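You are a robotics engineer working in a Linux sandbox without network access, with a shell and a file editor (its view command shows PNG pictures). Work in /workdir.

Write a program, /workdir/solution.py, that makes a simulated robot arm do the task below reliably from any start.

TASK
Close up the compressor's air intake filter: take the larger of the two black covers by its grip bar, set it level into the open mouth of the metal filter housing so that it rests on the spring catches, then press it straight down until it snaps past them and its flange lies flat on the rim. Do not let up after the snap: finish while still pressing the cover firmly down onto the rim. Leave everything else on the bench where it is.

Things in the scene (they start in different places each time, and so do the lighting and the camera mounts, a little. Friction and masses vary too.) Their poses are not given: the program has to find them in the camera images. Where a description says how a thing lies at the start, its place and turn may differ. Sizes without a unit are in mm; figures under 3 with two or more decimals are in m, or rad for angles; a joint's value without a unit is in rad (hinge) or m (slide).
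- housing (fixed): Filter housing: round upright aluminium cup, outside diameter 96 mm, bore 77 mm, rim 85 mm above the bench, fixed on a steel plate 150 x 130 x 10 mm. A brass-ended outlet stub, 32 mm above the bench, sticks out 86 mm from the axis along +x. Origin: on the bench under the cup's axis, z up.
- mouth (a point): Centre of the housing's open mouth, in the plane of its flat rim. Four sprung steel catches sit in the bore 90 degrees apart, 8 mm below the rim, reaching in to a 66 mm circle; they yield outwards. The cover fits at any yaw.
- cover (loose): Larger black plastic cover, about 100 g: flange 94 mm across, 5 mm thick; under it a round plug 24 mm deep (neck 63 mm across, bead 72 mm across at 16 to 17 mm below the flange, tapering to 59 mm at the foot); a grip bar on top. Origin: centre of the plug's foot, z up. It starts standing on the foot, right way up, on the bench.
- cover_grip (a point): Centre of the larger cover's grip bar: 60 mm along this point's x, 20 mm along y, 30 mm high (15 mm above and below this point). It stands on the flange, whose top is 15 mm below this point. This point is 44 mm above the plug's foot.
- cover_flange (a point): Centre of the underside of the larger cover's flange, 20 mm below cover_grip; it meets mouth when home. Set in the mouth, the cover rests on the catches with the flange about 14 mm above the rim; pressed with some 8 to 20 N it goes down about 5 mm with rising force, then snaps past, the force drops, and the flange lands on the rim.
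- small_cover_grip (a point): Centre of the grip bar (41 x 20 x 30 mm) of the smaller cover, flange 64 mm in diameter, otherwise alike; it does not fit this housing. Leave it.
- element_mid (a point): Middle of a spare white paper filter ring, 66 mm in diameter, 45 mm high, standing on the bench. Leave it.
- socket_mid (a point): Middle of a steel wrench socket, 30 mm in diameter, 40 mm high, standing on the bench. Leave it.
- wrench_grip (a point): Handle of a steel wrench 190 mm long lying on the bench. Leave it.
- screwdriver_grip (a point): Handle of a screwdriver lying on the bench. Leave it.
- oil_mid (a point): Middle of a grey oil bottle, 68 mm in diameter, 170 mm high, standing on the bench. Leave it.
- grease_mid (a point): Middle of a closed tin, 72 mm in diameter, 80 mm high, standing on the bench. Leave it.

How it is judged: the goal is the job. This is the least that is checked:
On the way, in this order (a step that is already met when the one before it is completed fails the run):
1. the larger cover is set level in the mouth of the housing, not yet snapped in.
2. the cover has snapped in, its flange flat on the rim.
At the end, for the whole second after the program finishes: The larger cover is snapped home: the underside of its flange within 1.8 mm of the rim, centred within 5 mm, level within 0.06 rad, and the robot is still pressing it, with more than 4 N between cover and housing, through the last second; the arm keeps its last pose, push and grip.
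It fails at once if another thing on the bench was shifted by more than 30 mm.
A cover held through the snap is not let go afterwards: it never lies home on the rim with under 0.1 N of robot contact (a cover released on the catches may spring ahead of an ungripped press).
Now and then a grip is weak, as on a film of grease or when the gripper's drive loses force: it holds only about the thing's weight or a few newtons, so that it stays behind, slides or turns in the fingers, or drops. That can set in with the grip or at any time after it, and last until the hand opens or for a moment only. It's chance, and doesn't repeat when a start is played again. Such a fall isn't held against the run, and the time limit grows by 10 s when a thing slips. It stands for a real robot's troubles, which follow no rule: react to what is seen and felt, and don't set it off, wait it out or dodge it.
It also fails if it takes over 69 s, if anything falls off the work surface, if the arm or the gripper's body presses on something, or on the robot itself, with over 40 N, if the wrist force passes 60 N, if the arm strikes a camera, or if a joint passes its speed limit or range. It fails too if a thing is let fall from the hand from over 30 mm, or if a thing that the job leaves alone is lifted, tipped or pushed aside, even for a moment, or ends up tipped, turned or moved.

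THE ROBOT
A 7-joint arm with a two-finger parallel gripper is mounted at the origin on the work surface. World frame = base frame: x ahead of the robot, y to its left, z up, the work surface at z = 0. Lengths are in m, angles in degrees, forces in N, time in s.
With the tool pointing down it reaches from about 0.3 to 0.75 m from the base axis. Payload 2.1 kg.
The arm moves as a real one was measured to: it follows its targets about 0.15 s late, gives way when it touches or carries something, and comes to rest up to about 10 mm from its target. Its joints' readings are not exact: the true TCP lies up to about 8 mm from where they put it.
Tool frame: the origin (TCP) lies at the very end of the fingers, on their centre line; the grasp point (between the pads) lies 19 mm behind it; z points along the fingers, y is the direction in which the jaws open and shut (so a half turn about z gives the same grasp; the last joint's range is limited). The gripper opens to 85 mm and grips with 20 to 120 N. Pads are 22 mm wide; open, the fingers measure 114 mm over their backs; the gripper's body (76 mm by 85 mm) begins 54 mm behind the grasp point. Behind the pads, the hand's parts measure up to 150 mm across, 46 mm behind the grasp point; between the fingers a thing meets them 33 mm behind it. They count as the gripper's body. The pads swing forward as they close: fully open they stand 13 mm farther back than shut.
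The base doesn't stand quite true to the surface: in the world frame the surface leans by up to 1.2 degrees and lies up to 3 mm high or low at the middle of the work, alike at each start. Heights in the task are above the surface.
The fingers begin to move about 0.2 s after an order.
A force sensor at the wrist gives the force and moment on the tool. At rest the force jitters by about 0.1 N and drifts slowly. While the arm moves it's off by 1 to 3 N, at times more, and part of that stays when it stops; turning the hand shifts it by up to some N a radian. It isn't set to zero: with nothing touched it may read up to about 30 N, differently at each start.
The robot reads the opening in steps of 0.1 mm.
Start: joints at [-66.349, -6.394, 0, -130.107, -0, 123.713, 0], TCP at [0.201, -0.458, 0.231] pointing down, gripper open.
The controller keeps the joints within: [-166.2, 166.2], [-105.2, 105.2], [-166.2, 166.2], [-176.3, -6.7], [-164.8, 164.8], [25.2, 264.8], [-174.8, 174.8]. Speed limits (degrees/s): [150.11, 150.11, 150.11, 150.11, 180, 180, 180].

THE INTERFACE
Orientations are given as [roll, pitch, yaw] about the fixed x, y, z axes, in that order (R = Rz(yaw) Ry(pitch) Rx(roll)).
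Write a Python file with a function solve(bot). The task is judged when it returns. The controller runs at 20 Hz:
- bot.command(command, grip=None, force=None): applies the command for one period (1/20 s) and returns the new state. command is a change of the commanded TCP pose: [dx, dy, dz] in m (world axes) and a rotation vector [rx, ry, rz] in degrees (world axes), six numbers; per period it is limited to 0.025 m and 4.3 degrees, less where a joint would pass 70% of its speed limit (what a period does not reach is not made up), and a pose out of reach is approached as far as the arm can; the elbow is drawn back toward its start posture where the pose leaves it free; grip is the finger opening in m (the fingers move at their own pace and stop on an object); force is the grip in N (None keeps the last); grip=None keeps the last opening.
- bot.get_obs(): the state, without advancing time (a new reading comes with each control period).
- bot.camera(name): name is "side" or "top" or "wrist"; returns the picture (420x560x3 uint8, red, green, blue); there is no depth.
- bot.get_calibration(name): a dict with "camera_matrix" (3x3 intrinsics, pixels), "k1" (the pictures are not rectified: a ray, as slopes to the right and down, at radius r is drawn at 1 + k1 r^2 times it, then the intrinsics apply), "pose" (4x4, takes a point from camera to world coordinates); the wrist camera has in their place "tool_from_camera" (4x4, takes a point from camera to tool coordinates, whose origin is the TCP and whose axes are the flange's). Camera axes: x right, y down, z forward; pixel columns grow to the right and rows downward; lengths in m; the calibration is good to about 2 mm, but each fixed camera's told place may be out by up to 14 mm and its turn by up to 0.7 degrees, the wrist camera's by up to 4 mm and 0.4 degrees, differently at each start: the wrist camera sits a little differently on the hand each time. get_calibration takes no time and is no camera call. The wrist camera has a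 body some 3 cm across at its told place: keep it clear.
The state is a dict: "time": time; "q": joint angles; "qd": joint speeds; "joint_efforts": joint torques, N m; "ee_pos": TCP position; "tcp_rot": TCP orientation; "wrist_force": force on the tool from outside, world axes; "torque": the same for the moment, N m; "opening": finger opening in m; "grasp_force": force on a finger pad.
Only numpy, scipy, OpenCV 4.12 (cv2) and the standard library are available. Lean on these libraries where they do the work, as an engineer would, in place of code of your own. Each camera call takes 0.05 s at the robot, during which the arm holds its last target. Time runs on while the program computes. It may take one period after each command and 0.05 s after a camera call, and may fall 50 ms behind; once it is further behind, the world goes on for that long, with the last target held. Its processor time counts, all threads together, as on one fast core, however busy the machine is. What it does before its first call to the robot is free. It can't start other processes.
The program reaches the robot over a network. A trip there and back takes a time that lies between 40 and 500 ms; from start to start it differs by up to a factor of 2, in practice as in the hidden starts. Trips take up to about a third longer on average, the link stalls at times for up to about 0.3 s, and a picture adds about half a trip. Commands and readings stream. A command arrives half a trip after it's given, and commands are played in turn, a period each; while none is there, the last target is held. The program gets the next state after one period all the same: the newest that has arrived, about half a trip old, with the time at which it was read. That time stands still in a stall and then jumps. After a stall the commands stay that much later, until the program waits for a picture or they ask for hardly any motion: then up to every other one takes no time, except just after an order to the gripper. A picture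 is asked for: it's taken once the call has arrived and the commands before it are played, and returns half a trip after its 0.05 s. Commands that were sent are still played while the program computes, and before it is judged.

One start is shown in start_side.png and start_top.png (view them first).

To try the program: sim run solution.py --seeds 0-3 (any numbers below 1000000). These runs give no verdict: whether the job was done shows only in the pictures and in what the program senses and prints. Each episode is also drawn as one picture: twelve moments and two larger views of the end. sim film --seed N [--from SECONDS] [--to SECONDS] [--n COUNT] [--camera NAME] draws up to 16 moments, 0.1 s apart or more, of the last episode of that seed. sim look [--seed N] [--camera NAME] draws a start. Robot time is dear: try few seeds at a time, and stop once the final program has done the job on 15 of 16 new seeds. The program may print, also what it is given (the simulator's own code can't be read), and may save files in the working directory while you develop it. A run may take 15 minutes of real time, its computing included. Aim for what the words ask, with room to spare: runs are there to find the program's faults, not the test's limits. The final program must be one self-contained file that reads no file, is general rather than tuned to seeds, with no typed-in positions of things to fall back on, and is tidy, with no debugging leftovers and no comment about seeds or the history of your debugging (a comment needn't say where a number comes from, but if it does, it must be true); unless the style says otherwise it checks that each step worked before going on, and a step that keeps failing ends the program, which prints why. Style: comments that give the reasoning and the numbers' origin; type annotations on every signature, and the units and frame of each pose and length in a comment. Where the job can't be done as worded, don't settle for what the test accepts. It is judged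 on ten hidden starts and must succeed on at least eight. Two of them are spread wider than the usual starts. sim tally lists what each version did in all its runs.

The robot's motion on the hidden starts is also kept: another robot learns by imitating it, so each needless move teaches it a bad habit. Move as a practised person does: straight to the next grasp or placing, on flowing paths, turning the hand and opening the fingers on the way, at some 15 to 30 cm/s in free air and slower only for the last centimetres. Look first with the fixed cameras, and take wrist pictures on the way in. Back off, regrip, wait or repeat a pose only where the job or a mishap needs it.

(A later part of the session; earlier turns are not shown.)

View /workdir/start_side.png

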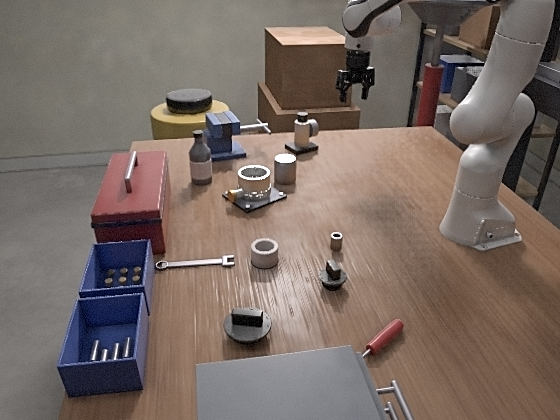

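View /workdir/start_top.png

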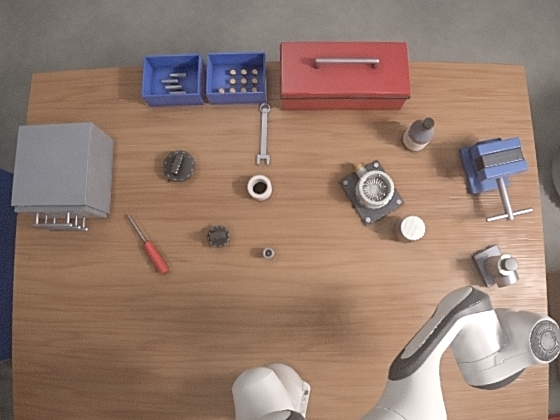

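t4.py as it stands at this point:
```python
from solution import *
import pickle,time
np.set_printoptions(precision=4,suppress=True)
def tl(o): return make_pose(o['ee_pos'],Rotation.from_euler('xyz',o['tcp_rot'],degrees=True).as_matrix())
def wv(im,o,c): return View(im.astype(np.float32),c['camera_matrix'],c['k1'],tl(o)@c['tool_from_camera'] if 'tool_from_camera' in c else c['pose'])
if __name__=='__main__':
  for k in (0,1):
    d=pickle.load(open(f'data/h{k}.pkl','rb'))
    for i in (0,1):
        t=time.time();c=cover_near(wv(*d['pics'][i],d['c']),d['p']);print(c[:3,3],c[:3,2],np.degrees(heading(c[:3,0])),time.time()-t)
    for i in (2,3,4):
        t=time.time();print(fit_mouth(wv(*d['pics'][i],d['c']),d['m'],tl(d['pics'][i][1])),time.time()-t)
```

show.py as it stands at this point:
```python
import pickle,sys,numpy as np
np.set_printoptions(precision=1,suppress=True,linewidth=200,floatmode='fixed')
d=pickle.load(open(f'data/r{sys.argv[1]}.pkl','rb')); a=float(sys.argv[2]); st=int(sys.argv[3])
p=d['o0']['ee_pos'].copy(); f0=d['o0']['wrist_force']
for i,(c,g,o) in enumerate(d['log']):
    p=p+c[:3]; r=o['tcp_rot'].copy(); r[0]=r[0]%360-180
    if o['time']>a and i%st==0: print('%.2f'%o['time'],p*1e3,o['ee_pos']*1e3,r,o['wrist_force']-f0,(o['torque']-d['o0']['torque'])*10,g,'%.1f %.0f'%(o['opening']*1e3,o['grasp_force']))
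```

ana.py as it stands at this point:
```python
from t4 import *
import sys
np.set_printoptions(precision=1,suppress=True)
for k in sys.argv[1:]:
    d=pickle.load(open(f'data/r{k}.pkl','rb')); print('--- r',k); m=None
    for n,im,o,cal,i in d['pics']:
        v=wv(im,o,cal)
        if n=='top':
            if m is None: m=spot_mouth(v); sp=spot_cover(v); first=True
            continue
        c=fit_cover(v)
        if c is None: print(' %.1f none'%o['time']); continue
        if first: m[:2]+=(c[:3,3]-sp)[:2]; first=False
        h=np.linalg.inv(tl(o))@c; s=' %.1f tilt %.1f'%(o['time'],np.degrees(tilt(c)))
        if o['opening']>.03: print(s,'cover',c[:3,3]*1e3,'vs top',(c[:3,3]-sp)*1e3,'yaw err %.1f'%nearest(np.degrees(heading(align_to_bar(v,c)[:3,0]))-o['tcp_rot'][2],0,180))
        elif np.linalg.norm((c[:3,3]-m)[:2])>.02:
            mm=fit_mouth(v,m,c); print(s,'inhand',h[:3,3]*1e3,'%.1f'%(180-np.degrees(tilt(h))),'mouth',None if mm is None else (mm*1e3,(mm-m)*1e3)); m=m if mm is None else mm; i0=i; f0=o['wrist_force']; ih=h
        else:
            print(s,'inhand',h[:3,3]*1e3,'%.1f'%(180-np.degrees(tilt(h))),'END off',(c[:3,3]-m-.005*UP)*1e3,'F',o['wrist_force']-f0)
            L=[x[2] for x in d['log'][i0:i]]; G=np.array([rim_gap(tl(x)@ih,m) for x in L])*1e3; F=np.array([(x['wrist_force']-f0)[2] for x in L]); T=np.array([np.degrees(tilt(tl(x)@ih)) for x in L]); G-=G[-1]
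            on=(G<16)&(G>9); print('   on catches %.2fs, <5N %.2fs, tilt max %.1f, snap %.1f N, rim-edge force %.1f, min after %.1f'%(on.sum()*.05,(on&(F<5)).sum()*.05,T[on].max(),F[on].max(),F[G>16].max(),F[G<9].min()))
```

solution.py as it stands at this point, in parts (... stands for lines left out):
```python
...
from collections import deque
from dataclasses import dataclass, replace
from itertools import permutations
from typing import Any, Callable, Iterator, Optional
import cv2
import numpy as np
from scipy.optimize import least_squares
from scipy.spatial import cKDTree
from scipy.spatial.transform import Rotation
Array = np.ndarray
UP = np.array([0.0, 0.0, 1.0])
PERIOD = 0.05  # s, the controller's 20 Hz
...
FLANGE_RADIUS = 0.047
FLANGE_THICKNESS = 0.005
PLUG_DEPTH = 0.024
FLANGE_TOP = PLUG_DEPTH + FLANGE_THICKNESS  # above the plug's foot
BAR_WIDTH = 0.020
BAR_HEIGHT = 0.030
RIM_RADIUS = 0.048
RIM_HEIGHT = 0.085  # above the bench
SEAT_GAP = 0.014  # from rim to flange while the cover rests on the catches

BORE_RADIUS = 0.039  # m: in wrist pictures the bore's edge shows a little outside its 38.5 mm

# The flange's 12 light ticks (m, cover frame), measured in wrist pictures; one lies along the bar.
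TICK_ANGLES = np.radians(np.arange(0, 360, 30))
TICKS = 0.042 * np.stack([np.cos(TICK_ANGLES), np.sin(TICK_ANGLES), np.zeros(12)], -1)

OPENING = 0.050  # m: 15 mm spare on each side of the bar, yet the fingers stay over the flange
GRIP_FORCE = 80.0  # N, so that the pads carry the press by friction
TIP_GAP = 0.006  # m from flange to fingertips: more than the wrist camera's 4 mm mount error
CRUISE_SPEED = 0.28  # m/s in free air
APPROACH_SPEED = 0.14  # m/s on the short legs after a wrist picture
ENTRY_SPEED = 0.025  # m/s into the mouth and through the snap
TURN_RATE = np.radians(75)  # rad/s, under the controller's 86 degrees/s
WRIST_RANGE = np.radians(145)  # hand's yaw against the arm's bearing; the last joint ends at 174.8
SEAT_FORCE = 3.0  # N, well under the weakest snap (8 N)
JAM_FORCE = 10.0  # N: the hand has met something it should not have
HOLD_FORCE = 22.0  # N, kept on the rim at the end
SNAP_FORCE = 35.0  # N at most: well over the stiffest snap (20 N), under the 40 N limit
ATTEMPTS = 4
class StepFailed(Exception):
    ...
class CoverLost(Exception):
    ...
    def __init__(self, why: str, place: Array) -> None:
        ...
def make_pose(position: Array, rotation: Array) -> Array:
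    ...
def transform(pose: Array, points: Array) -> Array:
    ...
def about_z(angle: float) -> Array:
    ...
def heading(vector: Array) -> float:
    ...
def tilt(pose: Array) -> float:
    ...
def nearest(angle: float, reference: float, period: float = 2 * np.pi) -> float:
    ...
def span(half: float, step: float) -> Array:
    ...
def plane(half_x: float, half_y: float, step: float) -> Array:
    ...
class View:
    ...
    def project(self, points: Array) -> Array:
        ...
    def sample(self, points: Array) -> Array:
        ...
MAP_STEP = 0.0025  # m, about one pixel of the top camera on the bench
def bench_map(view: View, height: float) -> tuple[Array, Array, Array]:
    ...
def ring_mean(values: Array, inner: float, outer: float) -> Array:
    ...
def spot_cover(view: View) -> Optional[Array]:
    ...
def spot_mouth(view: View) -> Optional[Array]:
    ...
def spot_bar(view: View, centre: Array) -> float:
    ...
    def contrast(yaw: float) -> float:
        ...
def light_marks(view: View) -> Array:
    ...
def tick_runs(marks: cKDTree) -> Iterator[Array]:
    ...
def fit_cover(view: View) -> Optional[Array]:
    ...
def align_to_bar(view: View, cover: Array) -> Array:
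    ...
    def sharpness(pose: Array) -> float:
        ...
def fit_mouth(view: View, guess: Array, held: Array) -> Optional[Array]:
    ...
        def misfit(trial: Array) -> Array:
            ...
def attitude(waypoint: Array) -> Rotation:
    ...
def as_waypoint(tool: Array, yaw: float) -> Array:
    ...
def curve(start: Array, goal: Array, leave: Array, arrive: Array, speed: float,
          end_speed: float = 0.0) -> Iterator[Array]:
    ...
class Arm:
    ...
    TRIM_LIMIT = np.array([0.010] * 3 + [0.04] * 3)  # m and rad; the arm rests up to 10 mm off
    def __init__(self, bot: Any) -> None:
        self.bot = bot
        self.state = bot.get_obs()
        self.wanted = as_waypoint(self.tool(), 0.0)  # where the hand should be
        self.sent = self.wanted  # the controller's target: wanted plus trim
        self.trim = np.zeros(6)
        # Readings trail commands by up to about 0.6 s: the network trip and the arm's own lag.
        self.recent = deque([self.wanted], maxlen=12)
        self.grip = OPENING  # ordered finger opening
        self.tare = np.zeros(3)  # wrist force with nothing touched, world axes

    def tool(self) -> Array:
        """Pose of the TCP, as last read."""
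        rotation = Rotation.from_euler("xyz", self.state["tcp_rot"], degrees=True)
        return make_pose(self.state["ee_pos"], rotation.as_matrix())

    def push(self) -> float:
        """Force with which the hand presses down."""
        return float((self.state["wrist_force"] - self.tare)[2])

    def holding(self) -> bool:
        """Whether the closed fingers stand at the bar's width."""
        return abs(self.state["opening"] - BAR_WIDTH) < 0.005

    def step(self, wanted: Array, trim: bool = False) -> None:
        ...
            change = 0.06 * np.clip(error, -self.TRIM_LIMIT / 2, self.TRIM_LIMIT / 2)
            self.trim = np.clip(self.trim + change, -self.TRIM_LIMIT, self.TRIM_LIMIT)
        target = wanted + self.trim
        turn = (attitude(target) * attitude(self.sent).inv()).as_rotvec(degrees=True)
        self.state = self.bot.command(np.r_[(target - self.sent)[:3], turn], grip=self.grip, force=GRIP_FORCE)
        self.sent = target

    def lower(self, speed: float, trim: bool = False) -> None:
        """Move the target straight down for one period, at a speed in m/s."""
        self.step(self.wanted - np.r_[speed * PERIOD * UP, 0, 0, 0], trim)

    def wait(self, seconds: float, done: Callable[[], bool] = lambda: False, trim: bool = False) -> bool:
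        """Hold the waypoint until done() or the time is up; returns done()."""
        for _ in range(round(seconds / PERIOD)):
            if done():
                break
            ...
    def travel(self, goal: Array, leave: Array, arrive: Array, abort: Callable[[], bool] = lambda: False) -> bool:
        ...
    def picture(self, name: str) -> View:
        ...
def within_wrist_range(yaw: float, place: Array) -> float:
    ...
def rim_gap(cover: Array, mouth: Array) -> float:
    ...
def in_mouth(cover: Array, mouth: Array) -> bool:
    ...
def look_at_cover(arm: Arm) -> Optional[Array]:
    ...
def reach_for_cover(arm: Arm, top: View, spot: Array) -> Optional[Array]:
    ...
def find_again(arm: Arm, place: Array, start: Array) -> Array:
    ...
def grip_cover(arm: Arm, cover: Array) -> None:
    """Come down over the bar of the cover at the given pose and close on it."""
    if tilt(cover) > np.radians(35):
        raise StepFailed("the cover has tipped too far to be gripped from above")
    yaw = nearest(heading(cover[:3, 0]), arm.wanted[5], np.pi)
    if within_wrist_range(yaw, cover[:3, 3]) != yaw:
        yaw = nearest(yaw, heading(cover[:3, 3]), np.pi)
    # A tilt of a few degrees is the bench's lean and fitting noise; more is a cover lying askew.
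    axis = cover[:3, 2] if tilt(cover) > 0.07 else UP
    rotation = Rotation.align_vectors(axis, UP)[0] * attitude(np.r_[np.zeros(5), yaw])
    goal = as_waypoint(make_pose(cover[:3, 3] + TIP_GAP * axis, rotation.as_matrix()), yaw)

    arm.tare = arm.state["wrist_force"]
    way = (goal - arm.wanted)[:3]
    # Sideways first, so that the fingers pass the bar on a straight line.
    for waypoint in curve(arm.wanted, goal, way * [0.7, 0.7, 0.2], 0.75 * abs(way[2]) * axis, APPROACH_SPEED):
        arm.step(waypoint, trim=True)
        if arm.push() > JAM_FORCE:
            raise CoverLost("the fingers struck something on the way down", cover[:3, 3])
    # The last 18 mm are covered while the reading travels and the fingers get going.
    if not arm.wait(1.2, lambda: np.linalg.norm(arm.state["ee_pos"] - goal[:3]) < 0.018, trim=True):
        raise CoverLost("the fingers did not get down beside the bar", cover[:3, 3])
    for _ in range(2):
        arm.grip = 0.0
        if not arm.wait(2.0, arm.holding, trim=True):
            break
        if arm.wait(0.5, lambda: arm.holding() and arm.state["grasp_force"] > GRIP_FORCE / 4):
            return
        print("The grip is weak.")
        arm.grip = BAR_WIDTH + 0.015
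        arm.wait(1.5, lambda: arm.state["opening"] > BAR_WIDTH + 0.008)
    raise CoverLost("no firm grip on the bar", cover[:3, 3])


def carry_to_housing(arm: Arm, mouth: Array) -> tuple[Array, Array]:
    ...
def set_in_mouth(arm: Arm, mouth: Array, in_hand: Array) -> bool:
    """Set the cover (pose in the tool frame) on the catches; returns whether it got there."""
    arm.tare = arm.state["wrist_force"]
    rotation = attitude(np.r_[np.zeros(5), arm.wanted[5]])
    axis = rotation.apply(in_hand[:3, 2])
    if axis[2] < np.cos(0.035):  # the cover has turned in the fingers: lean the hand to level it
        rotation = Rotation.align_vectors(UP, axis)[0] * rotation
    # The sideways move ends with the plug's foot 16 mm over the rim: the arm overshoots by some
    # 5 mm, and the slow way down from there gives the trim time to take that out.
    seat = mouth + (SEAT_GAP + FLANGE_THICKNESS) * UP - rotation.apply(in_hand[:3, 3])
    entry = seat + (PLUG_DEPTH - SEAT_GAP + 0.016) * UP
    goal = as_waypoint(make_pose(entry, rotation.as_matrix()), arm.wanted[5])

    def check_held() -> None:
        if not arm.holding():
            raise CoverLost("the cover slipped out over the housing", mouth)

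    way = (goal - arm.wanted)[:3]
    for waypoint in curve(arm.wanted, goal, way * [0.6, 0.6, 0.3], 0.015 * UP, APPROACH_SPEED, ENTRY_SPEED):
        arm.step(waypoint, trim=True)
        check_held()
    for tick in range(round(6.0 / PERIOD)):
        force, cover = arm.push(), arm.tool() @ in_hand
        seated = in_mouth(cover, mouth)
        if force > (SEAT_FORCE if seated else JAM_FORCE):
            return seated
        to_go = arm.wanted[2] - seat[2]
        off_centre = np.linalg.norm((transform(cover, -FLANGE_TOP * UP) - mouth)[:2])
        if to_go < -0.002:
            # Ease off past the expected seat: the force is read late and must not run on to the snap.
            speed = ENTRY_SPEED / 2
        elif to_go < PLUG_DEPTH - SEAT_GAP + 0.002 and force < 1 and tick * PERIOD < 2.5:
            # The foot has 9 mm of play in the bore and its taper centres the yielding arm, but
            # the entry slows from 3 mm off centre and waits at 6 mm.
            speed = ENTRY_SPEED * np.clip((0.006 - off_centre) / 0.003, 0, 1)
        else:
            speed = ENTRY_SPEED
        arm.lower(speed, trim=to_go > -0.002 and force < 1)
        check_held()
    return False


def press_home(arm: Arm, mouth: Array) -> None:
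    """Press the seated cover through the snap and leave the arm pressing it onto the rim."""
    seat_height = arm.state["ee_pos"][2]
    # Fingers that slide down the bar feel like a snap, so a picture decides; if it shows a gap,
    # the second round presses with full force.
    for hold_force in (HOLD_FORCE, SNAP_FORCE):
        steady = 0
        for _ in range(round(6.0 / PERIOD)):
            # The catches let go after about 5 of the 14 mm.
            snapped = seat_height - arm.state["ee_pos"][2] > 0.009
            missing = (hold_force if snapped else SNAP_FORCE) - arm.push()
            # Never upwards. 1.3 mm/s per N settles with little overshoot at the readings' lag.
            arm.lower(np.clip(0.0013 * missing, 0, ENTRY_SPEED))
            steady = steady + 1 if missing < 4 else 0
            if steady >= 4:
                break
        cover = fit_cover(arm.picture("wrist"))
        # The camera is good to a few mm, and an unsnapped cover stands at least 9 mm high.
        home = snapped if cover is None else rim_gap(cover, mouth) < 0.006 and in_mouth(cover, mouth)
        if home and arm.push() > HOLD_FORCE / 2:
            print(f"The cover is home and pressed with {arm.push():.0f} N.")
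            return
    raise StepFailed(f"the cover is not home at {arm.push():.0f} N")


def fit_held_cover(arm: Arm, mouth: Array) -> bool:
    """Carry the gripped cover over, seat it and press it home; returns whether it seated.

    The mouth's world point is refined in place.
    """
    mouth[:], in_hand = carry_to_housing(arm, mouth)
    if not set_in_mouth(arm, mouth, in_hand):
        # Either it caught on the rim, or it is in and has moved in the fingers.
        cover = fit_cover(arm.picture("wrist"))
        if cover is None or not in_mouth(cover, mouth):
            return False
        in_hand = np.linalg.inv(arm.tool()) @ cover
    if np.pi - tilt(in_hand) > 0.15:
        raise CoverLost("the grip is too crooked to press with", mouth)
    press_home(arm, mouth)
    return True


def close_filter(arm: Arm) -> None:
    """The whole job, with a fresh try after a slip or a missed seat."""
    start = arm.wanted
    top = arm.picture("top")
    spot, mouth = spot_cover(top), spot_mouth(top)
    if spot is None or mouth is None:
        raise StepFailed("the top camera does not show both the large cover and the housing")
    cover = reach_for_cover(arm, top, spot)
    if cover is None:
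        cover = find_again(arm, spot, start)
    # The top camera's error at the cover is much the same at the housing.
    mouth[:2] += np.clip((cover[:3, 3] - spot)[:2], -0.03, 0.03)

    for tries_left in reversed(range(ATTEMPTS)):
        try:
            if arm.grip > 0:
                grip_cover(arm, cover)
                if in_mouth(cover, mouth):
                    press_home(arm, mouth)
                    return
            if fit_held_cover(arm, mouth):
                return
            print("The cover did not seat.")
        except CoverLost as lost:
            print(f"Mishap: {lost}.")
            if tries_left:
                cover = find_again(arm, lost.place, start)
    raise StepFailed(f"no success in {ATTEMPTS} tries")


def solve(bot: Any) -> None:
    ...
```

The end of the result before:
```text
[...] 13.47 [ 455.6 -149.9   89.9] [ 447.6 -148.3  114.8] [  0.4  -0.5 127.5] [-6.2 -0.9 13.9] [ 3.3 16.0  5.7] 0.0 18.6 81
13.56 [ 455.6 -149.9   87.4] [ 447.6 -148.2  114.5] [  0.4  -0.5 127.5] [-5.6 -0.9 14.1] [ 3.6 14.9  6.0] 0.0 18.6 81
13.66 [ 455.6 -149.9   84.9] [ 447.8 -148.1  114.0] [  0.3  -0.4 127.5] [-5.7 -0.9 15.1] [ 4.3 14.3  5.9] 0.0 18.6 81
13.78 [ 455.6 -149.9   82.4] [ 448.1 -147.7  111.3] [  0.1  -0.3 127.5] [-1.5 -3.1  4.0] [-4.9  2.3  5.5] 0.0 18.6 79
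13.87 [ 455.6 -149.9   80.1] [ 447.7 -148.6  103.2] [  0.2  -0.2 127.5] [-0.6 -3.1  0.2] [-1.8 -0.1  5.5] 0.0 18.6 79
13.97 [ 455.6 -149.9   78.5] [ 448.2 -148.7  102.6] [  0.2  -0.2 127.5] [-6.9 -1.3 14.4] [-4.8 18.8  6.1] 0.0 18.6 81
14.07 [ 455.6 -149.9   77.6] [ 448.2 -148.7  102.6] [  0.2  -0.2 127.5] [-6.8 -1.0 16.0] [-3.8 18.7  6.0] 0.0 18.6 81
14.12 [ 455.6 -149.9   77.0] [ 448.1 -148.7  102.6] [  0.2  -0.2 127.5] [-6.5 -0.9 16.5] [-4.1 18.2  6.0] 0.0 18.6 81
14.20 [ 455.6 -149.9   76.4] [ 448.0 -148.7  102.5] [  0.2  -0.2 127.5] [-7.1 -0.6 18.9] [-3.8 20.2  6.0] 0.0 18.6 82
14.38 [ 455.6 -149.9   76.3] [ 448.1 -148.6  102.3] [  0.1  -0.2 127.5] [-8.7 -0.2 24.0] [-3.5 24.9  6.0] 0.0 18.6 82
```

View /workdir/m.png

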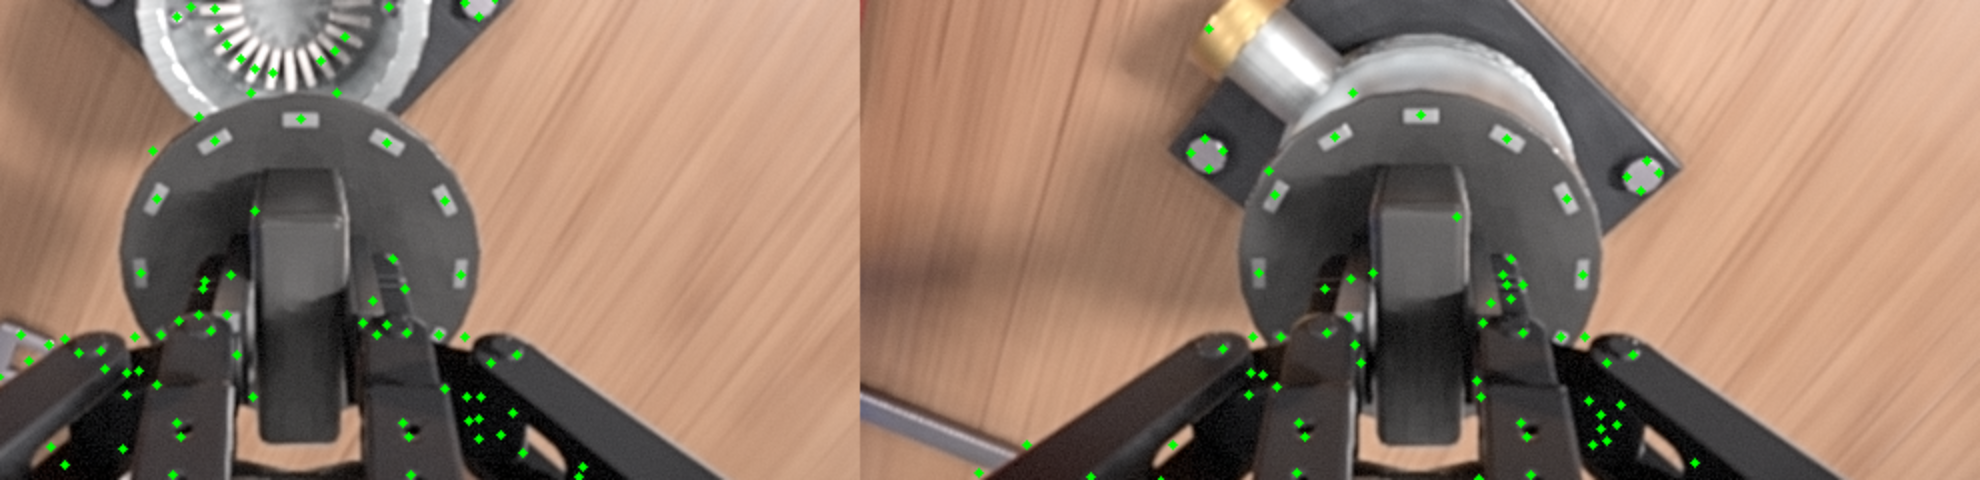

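```bash
cd /workdir; sim film --seed 5 --from 12.4 --to 15.8 --n 4 --camera side; ls pics; cat > cop.py <<'E'
from t4 import *
import sys,glob
np.set_printoptions(precision=2,suppress=True)
A=[];B=[];E=[]
for k in range(9):
    d=pickle.load(open(f'data/r{k}.pkl','rb')); p=d['pics']; o0=p[2][2]; L=[x[2] for x in d['log'][p[2][4]:]]; ze=L[-1]['ee_pos'][2]
    a=[];b=[]
    for o in L:
        F=o['wrist_force']-o0['wrist_force'];M=o['torque']-o0['torque']
        if o['ee_pos'][2]-ze>.009 and F[2]>2: a+=[F[1],-F[0]];b+=[M[0],M[1]]
    a=np.array(a);b=np.array(b);print(k,'L',a@b/(a@a),np.abs(a).max()); A+=list(a);B+=list(b)
    o=p[-1][2];E.append((o['wrist_force']-o0['wrist_force'],o['torque']-o0['torque'],L))
A=np.array(A);B=np.array(B);print(A@B/(A@A))
# lever from free-air inertial/noise-free data: snap transients
for Lv in (.2,.24):
  for k,(F,M,L) in enumerate(E):
    m=M-np.cross([0,0,-Lv],F); print(Lv,k,F,M,'cop',np.array([-m[1],m[0]])/F[2]*1e3)
d=pickle.load(open('data/r7.pkl','rb'))
# flange distance from FK
def fk(q):
    a=[0,0,0,.0825,-.0825,0,.088];dd=[.333,0,.316,0,.384,0,0];al=[0,-1,1,1,-1,1,1];T=np.eye(4)
    for i in range(7):
        T=T@make_pose([a[i],0,0],Rotation.from_euler('x',al[i]*np.pi/2).as_matrix())@make_pose([0,0,dd[i]],about_z(np.radians(q[i])))
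    return T@make_pose([0,0,.107],np.eye(3))
o=d['log'][-1][2];print(np.linalg.inv(fk(o['q']))@tl(o))
E
python3 cop.py; python3 show.py 8 5.5 4 | cut -c1-8,95- | head -30
```

```text
picture: /workdir/pics/part_0_5.png
film_13_5.png
film_13_6.png
film_13_7.png
film_13_8.png
film_3_0.png
film_4_15.png
film_5_0.png
film_9_1.png
film_9_2.png
film_9_3.png
film_9_4.png
look_1.png
look_2.png
look_3.png
look_4.png
look_5.png
look_6.png
look_7.png
look_8.png
part_0_5.png
0 L 0.22956407357075412 4.493716113386876
1 L 0.28988968681824334 1.9228018394294604
2 L 0.30969111525217463 1.7101620068816876
3 L 0.283386195165177 4.110203263743007
4 L 0.2725636601532172 3.3045648069294487
5 L 0.28942357916532563 3.038087445780123
6 L 0.27678655966946264 5.23151738646148
7 L 0.2805832795870549 5.574923982464347
8 L 0.2435738373786007 1.3687242538648823
0.26766402033768744
0.2 0 [-3.31  1.46 24.66] [-0.35  1.45 -0.21] cop [-31.79 -26.06]
0.2 1 [-2.27  1.11 24.53] [-0.47  1.18 -0.03] cop [-29.67 -28.4 ]
0.2 2 [-4.4   0.98 21.64] [-0.51  1.18  0.02] cop [-13.84 -32.78]
0.2 3 [-3.92  2.69 26.25] [0.42 2.22 0.05] cop [-54.69  -4.71]
0.2 4 [ 0.43  1.05 22.64] [-0.47  0.53 -0.07] cop [-27.12 -29.79]
0.2 5 [-4.07  1.18 26.62] [-0.41  1.91  0.02] cop [-41.05 -24.25]
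0.2 6 [-6.06  1.32 26.63] [0.13 1.59 0.05] cop [-14.15  -5.15]
0.2 7 [-9.35  2.74 29.53] [-0.19  2.95  0.04] cop [-36.61 -25.04]
0.2 8 [-5.2  -0.07 22.95] [-0.97  1.32 -0.08] cop [-12.08 -41.78]
0.24 0 [-3.31  1.46 24.66] [-0.35  1.45 -0.21] cop [-26.41 -28.43]
0.24 1 [-2.27  1.11 24.53] [-0.47  1.18 -0.03] cop [-25.97 -30.2 ]
0.24 2 [-4.4   0.98 21.64] [-0.51  1.18  0.02] cop [ -5.72 -34.59]
0.24 3 [-3.92  2.69 26.25] [0.42 2.22 0.05] cop [-48.72  -8.81]
0.24 4 [ 0.43  1.05 22.64] [-0.47  0.53 -0.07] cop [-27.87 -31.64]
0.24 5 [-4.07  1.18 26.62] [-0.41  1.91  0.02] cop [-34.95 -26.03]
0.24 6 [-6.06  1.32 26.63] [0.13 1.59 0.05] cop [-5.04 -7.13]
0.24 7 [-9.35  2.74 29.53] [-0.19  2.95  0.04] cop [-23.94 -28.75]
0.24 8 [-5.2  -0.07 22.95] [-0.97  1.32 -0.08] cop [ -3.02 -41.65]
[[ 1.   -0.    0.    0.  ]
 [ 0.    1.    0.    0.  ]
 [-0.   -0.    1.    0.17]
 [ 0.    0.    0.    1.  ]]
5.64 [405.4] 0.0 50.0 0
5.86 [405.4] 0.0 50.0 0
6.06 [405.3] 0.0 48.5 0
6.26 [405.7] 0.0 19.4 31
6.47 [405.3] 0.0 18.8 79
6.65 [405.5] 0.0 18.8 79
6.83 [405.4] 0.0 18.8 79
7.06 [425.3] 0.0 18.8 79
7.26 [44] 0.0 18.8 78
7.47 [475.2] 0.0 18.8 78
7.66 [495.3] 0.0 18.8 78
7.85 [515.1] 0.0 18.8 78
8.05 [535.2] 0.0 19.8 15
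8.23 [ 50  5.1] 0.0 19.8 15
8.46 [ 52  5.2] 0.0 19.8 15
8.67 [ 5-0.3  5.2] 0.0 19.8 15
9.46 [ 5-0.3  5.3] 0.0 19.8 15
9.66 [ 5-0.4  5.3] 0.0 19.8 15
9.86 [ 5-0.3  5.3] 0.0 19.8 15
10.07 [  -0.1  5.3] 0.0 19.8 15
10.25 [  -0.2  5.2] 0.0 19.8 15
10.44 [  -0.6  5.2] 0.0 19.8 15
10.65 [  -0.9  5.3] 0.0 19.8 15
10.86 [  -0.6  5.4] 0.0 19.8 15
11.07 [  -0.7  5.5] 0.0 19.8 15
11.26 [  -0.9  5.5] 0.0 19.8 15
11.46 [  -1.0  5.5] 0.0 19.8 15
11.65 [  -3.2  5.5] 0.0 19.8 15
11.84 [  -3.4  5.4] 0.0 19.8 15
12.04 [  -1.7  5.4] 0.0 19.8 14
```

View /workdir/pics/part_0_5.png

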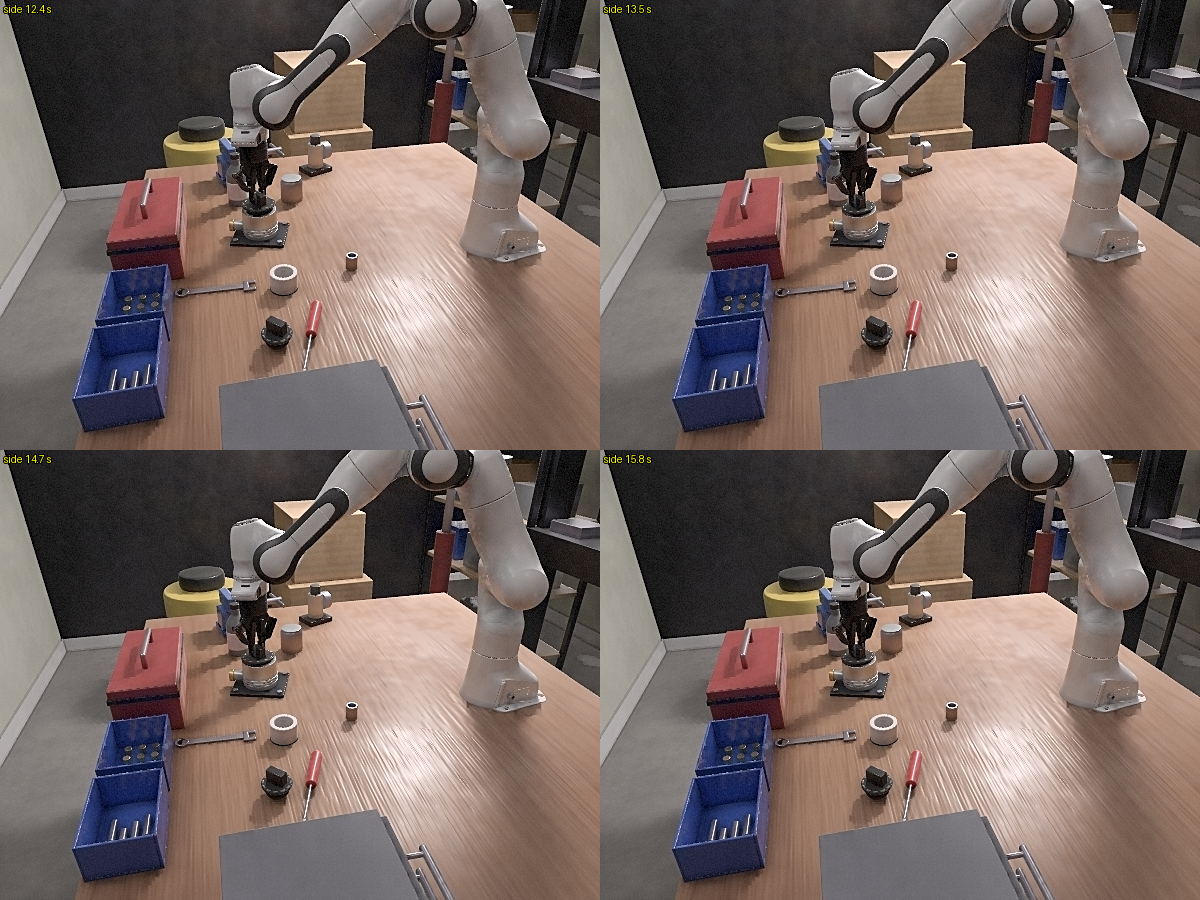

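```bash
cd /workdir; python3 - <<'E'
s=open('solution.py').read()
def rep(a,b):
    global s
    assert s.count(a)==1,a
    s=s.replace(a,b)
rep('''        self.tare = np.zeros(3)  # wrist force with nothing touched, world axes
''','''        self.untouched = self.state  # a state with nothing touched: the force sensor's zero
''')
rep('''    def push(self) -> float:
        """Force with which the hand presses down."""
        return float((self.state["wrist_force"] - self.tare)[2])
''','''    def force(self) -> Array:
        """Contact force on the hand, world axes."""
        return self.state["wrist_force"] - self.untouched["wrist_force"]

    def push(self) -> float:
        """Force with which the hand presses down."""
        return float(self.force()[2])

    def moment(self) -> Array:
        """Contact moment (N m, world axes) about the centre of the held cover's flange."""
        lever = (SENSOR_TO_TCP + TIP_GAP + FLANGE_THICKNESS) * self.tool()[:3, 2]
        return self.state["torque"] - self.untouched["torque"] - np.cross(lever, self.force())
''')
s=s.replace('arm.tare = arm.state["wrist_force"]','arm.untouched = arm.state')
rep("OPENING = 0.050","SENSOR_TO_TCP = 0.17  # m: moments are taken to be about the arm's flange, this far behind the TCP\nOPENING = 0.050")
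rep('''    def lower(self, speed: float, trim: bool = False) -> None:
        """Move the target straight down for one period, at a speed in m/s."""
        self.step(self.wanted - np.r_[speed * PERIOD * UP, 0, 0, 0], trim)
''','''    def glide(self, velocity: Array, spin: Array = np.zeros(3), trim: bool = False) -> None:
        """Move the waypoint for one period at a velocity (m/s) and spin (rad/s), world axes."""
        rotation = Rotation.from_rotvec(spin * PERIOD) * attitude(self.wanted)
        pose = make_pose(self.wanted[:3] + velocity * PERIOD, rotation.as_matrix())
        self.step(as_waypoint(pose, self.wanted[5]), trim)
''')
rep("arm.lower(speed, trim=to_go","arm.glide(-speed * UP, trim=to_go")
rep("(0.006 - off_centre) / 0.003","(0.007 - off_centre) / 0.003")
rep("slows from 3 mm off centre and waits at 6 mm","slows from 4 mm off centre and waits at 7 mm")
rep('''    for tick in range(round(6.0 / PERIOD)):
        force, cover = arm.push(), arm.tool() @ in_hand
''','''    forces = deque(maxlen=3)  # only a lasting force counts, not a tap of the taper on the rim
    for tick in range(round(6.0 / PERIOD)):
        forces.append(arm.push())
        force, cover = min(forces), arm.tool() @ in_hand
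''')
a=s.index("def press_home"); b=s.index("def fit_held_cover")
s=s[:a]+'''def beyond(vector: Array, dead_band: float) -> Array:
    """The horizontal part of a vector, shortened by a dead band."""
    flat = vector * [1, 1, 0]
    return flat * max(1 - dead_band / max(np.linalg.norm(flat), 1e-9), 0)


def press_home(arm: Arm, mouth: Array, in_hand: Array) -> None:
    """Press the seated cover (pose in the tool frame) through the snap and keep it flat on the rim."""
    # Fingers that slide down the bar feel like a snap, so a picture decides; if it shows a gap,
    # the second round presses with full force.
    for hold_force in (HOLD_FORCE, SNAP_FORCE):
        steady = 0
        for _ in range(round(7.0 / PERIOD)):
            # The catches let go at a gap of about 9 mm.
            snapped = rim_gap(arm.tool() @ in_hand, mouth) < 0.008
            push, moment = arm.push(), arm.moment()
            missing = (hold_force if snapped else SNAP_FORCE) - push
            # The arm yields about 1 mm per N; these gains (m/s per N) suit that and the lag.
            # It never goes up, and gives way sideways so that the press stays straight.
            velocity = -np.clip(0.0013 * missing, 0, ENTRY_SPEED) * UP + 0.0012 * beyond(arm.force(), 1.0)
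            # The bench leans and the cover can pivot in the pads, so the flange lands on one edge.
            # Turning with the moment lays it flat. On the catches that would cock it instead.
            spin = 0.045 * beyond(moment, 0.1) * (snapped or push > HOLD_FORCE + 5)
            arm.glide(velocity, spin)
            # Flat means that the centre of pressure lies well inside the flange.
            flat = np.linalg.norm(moment[:2]) < 0.6 * FLANGE_RADIUS * push
            steady = steady + 1 if flat and missing < 4 else 0
            if steady >= 4:
                break
        cover = fit_cover(arm.picture("wrist"))
        # The gap is measured to about 4 mm, and an unsnapped cover stands at least 9 mm high.
        down = snapped if cover is None else rim_gap(cover, mouth) < 0.006 and in_mouth(cover, mouth)
        if down and flat and arm.push() > HOLD_FORCE / 2:
            print(f"The cover is home, flat and pressed with {arm.push():.0f} N.")
            return
    raise StepFailed(f"the cover does not lie flat on the rim at {arm.push():.0f} N")


'''+s[b:]
rep('''    press_home(arm, mouth)
    return True''','''    press_home(arm, mouth, in_hand)
    return True''')
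rep('''                    press_home(arm, mouth)
''','''                    press_home(arm, mouth, np.linalg.inv(arm.tool()) @ cover)
''')
open('solution.py','w').write(s)
s=open('ana.py').read()
s=s.replace("f0=o['wrist_force'];","f0=o['wrist_force']; m0=o['torque'];").replace("'F',o['wrist_force']-f0)","'F',o['wrist_force']-f0,'cop',(o['torque']-m0-np.cross([0,0,-.181],o['wrist_force']-f0))[:2]/(o['wrist_force']-f0)[2]*1e3,'minGrip %.0f'%min([x[2]['grasp_force'] for x in d['log'][:i] if x[1]==0 and x[2]['opening']<.0215][3:]))")
open('ana.py','w').write(s)
E
cat solution.py wrap.py > dev.py; sim run dev.py --seeds 5-7 | grep -v drawn; python3 ana.py 9 10 11; python3 show.py 9 11.5 2
```

```text
seed 5: ran (16.44 s, 0.37 s of it while the program computed)
  peaks (forces smoothed over 0.04 s; joint_speed as a share of its limit): {'wrist_N': 24.08, 'joint_speed': 0.27}
  printed:
    The cover is home, flat and pressed with 24 N.
    rec 10
seed 6: ran (17.86 s, 0.29 s of it while the program computed)
  peaks (forces smoothed over 0.04 s; joint_speed as a share of its limit): {'wrist_N': 29.81, 'joint_speed': 0.28}
  printed:
    The cover is home, flat and pressed with 29 N.
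    rec 11
seed 7: ran (15.81 s, 0.3 s of it while the program computed)
  peaks (forces smoothed over 0.04 s; joint_speed as a share of its limit): {'wrist_N': 27.46, 'joint_speed': 0.31}
  printed:
    The cover is home, flat and pressed with 28 N.
    rec 9
3 run
--- r 9
 4.6 tilt 1.5 cover [683.5 244.9  29.9] vs top [13.5  2.4  0.9] yaw err 2.4
 8.9 tilt 1.3 inhand [3.5 1.4 6.9] 0.9 mouth (array([ 584.8, -113.1,   90.5]), array([-6.2, -0.5,  5.5]))
 14.3 tilt 0.8 inhand [3.3 0.6 6.3] 1.3 END off [ 0.2  1.1 -0.8] F [-5.2  0.6 27.8] cop [-4.6 19.5] minGrip 80
   on catches 1.70s, <5N 0.60s, tilt max 1.6, snap 20.5 N, rim-edge force 0.8, min after 1.8
--- r 10
 4.4 tilt 0.6 cover [394.9 243.1  27.1] vs top [ 2.4  0.6 -1.9] yaw err 1.4
 9.3 tilt 1.2 inhand [ 2.3 -1.2  5.9] 0.1 mouth (array([ 594.5, -193.6,   88.1]), array([ 7.1, -6.7,  3.1]))
 14.9 tilt 1.0 inhand [ 1.9 -1.2  5.6] 1.3 END off [ 0.6  1.6 -0. ] F [-5.4  0.5 24.3] cop [ 0.7 -4.6] minGrip 78
   on catches 1.05s, <5N 0.25s, tilt max 1.7, snap 12.5 N, rim-edge force 2.3, min after -0.1
--- r 11
 4.7 tilt 0.3 cover [421.2 259.1  31.6] vs top [8.7 9.1 2.6] yaw err 7.0
 9.6 tilt 1.5 inhand [ 3.3 -1.3  4.4] 0.9 mouth (array([ 444.1, -147.7,   93.6]), array([-4.6, -6.9,  8.6]))
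 16.3 tilt 1.9 inhand [ 3.4 -1.1  4.3] 1.0 END off [ 0.7  1.5 -0.5] F [-4.5 -1.1 28.7] cop [21.8 -8. ] minGrip 79
   on catches 1.00s, <5N 0.05s, tilt max 0.8, snap 17.0 N, rim-edge force 5.1, min after 1.4
11.63 [ 589.1 -115.0  109.6] [ 583.5 -115.3  116.9] [-0.4 -0.1 92.0] [-1.4  0.1  1.4] [1.0 0.8 1.3] 0.0 18.5 81
11.74 [ 589.1 -115.0  108.4] [ 583.5 -115.0  116.7] [-0.4 -0.1 92.0] [-1.3  0.0  0.8] [1.2 0.4 1.3] 0.0 18.5 81
11.84 [ 589.1 -115.0  107.1] [ 583.6 -115.0  116.8] [-0.4 -0.1 92.0] [-1.1  0.0  1.0] [1.1 0.6 1.3] 0.0 18.5 81
11.93 [ 589.1 -115.0  105.9] [ 583.6 -115.1  116.6] [-0.4 -0.1 92.0] [-1.1  0.2  1.8] [1.3 0.8 1.3] 0.0 18.5 81
12.04 [ 589.1 -115.0  104.6] [ 583.8 -114.8  116.3] [-0.4 -0.1 92.0] [-1.3  0.6  2.5] [1.9 0.9 1.2] 0.0 18.5 81
12.14 [ 589.1 -115.0  103.4] [ 584.0 -114.7  116.1] [-0.4 -0.1 92.1] [-1.8  0.5  3.9] [2.0 2.2 1.3] 0.0 18.5 81
12.23 [ 589.1 -115.0  100.9] [ 584.0 -114.7  116.0] [-0.4 -0.1 92.0] [-2.0  0.5  4.8] [2.0 2.8 1.3] 0.0 18.5 81
12.34 [ 589.1 -115.0   98.4] [ 584.0 -114.7  115.9] [-0.5 -0.2 92.0] [-2.3  0.5  6.0] [2.1 3.5 1.4] 0.0 18.5 81
12.44 [ 589.1 -115.0   95.9] [ 584.1 -114.7  115.7] [-0.5 -0.2 92.0] [-2.7  0.5  7.1] [2.3 4.3 1.5] 0.0 18.5 81
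12.54 [ 589.0 -115.0   93.4] [ 584.1 -114.7  115.6] [-0.5 -0.2 92.0] [-3.0  0.5  8.1] [2.5 5.1 1.4] 0.0 18.5 82
12.63 [ 589.0 -114.9   90.9] [ 584.2 -114.6  115.5] [-0.5 -0.2 92.0] [-3.1  0.6  9.0] [2.6 5.6 1.6] 0.0 18.5 82
12.72 [ 588.8 -114.9   88.4] [ 584.2 -114.6  115.3] [-0.5 -0.2 92.0] [-3.5  0.8 11.0] [3.0 6.6 1.6] 0.0 18.5 82
12.84 [ 588.7 -114.8   85.9] [ 584.3 -114.6  115.0] [-0.5 -0.2 92.0] [-4.2  0.9 13.7] [3.2 8.4 1.8] 0.0 18.5 82
12.93 [ 588.4 -114.7   83.4] [ 584.3 -114.6  114.8] [-0.6 -0.2 92.0] [-4.6  0.9 15.3] [3.4 9.2 1.7] 0.0 18.5 83
13.03 [ 588.2 -114.6   80.9] [ 584.4 -114.6  114.4] [-0.6 -0.2 92.0] [-4.9  0.8 16.9] [3.7 9.9 1.9] 0.0 18.5 83
13.14 [ 587.8 -114.4   78.8] [ 584.4 -114.7  113.8] [-0.7 -0.2 92.0] [-5.5  0.5 18.3] [ 3.8 10.5  2.2] 0.0 18.5 83
13.24 [ 587.5 -114.4   76.8] [ 584.3 -114.7  112.6] [-0.7 -0.2 92.0] [-2.4  0.7 10.9] [2.9 4.3 2.2] 0.0 18.5 82
13.33 [ 587.6 -114.4   74.3] [ 583.6 -115.1  105.3] [-0.7 -0.2 92.0] [-0.2 -1.8  1.0] [-1.0  0.4  1.2] 0.0 18.5 81
13.44 [ 587.7 -114.3   73.1] [ 584.6 -115.3  101.2] [-0.8 -0.2 92.0] [-4.8  0.4 15.1] [-0.1  8.3  1.3] 0.0 18.5 84
13.51 [ 587.4 -114.2   72.4] [ 584.6 -115.3  101.2] [-0.8 -0.2 92.0] [-5.0  0.4 16.6] [-0.4  9.7  1.3] 0.0 18.5 85
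13.62 [ 587.1 -114.2   71.8] [ 584.6 -115.3  101.1] [-0.8 -0.2 92.0] [-5.3  0.3 19.1] [-0.2 10.9  1.4] 0.0 18.5 85
13.74 [ 586.7 -114.1   71.6] [ 584.5 -115.3  101.1] [-0.8 -0.2 91.9] [-6.0  0.4 22.2] [-0.2 13.2  1.5] 0.0 18.5 86
```

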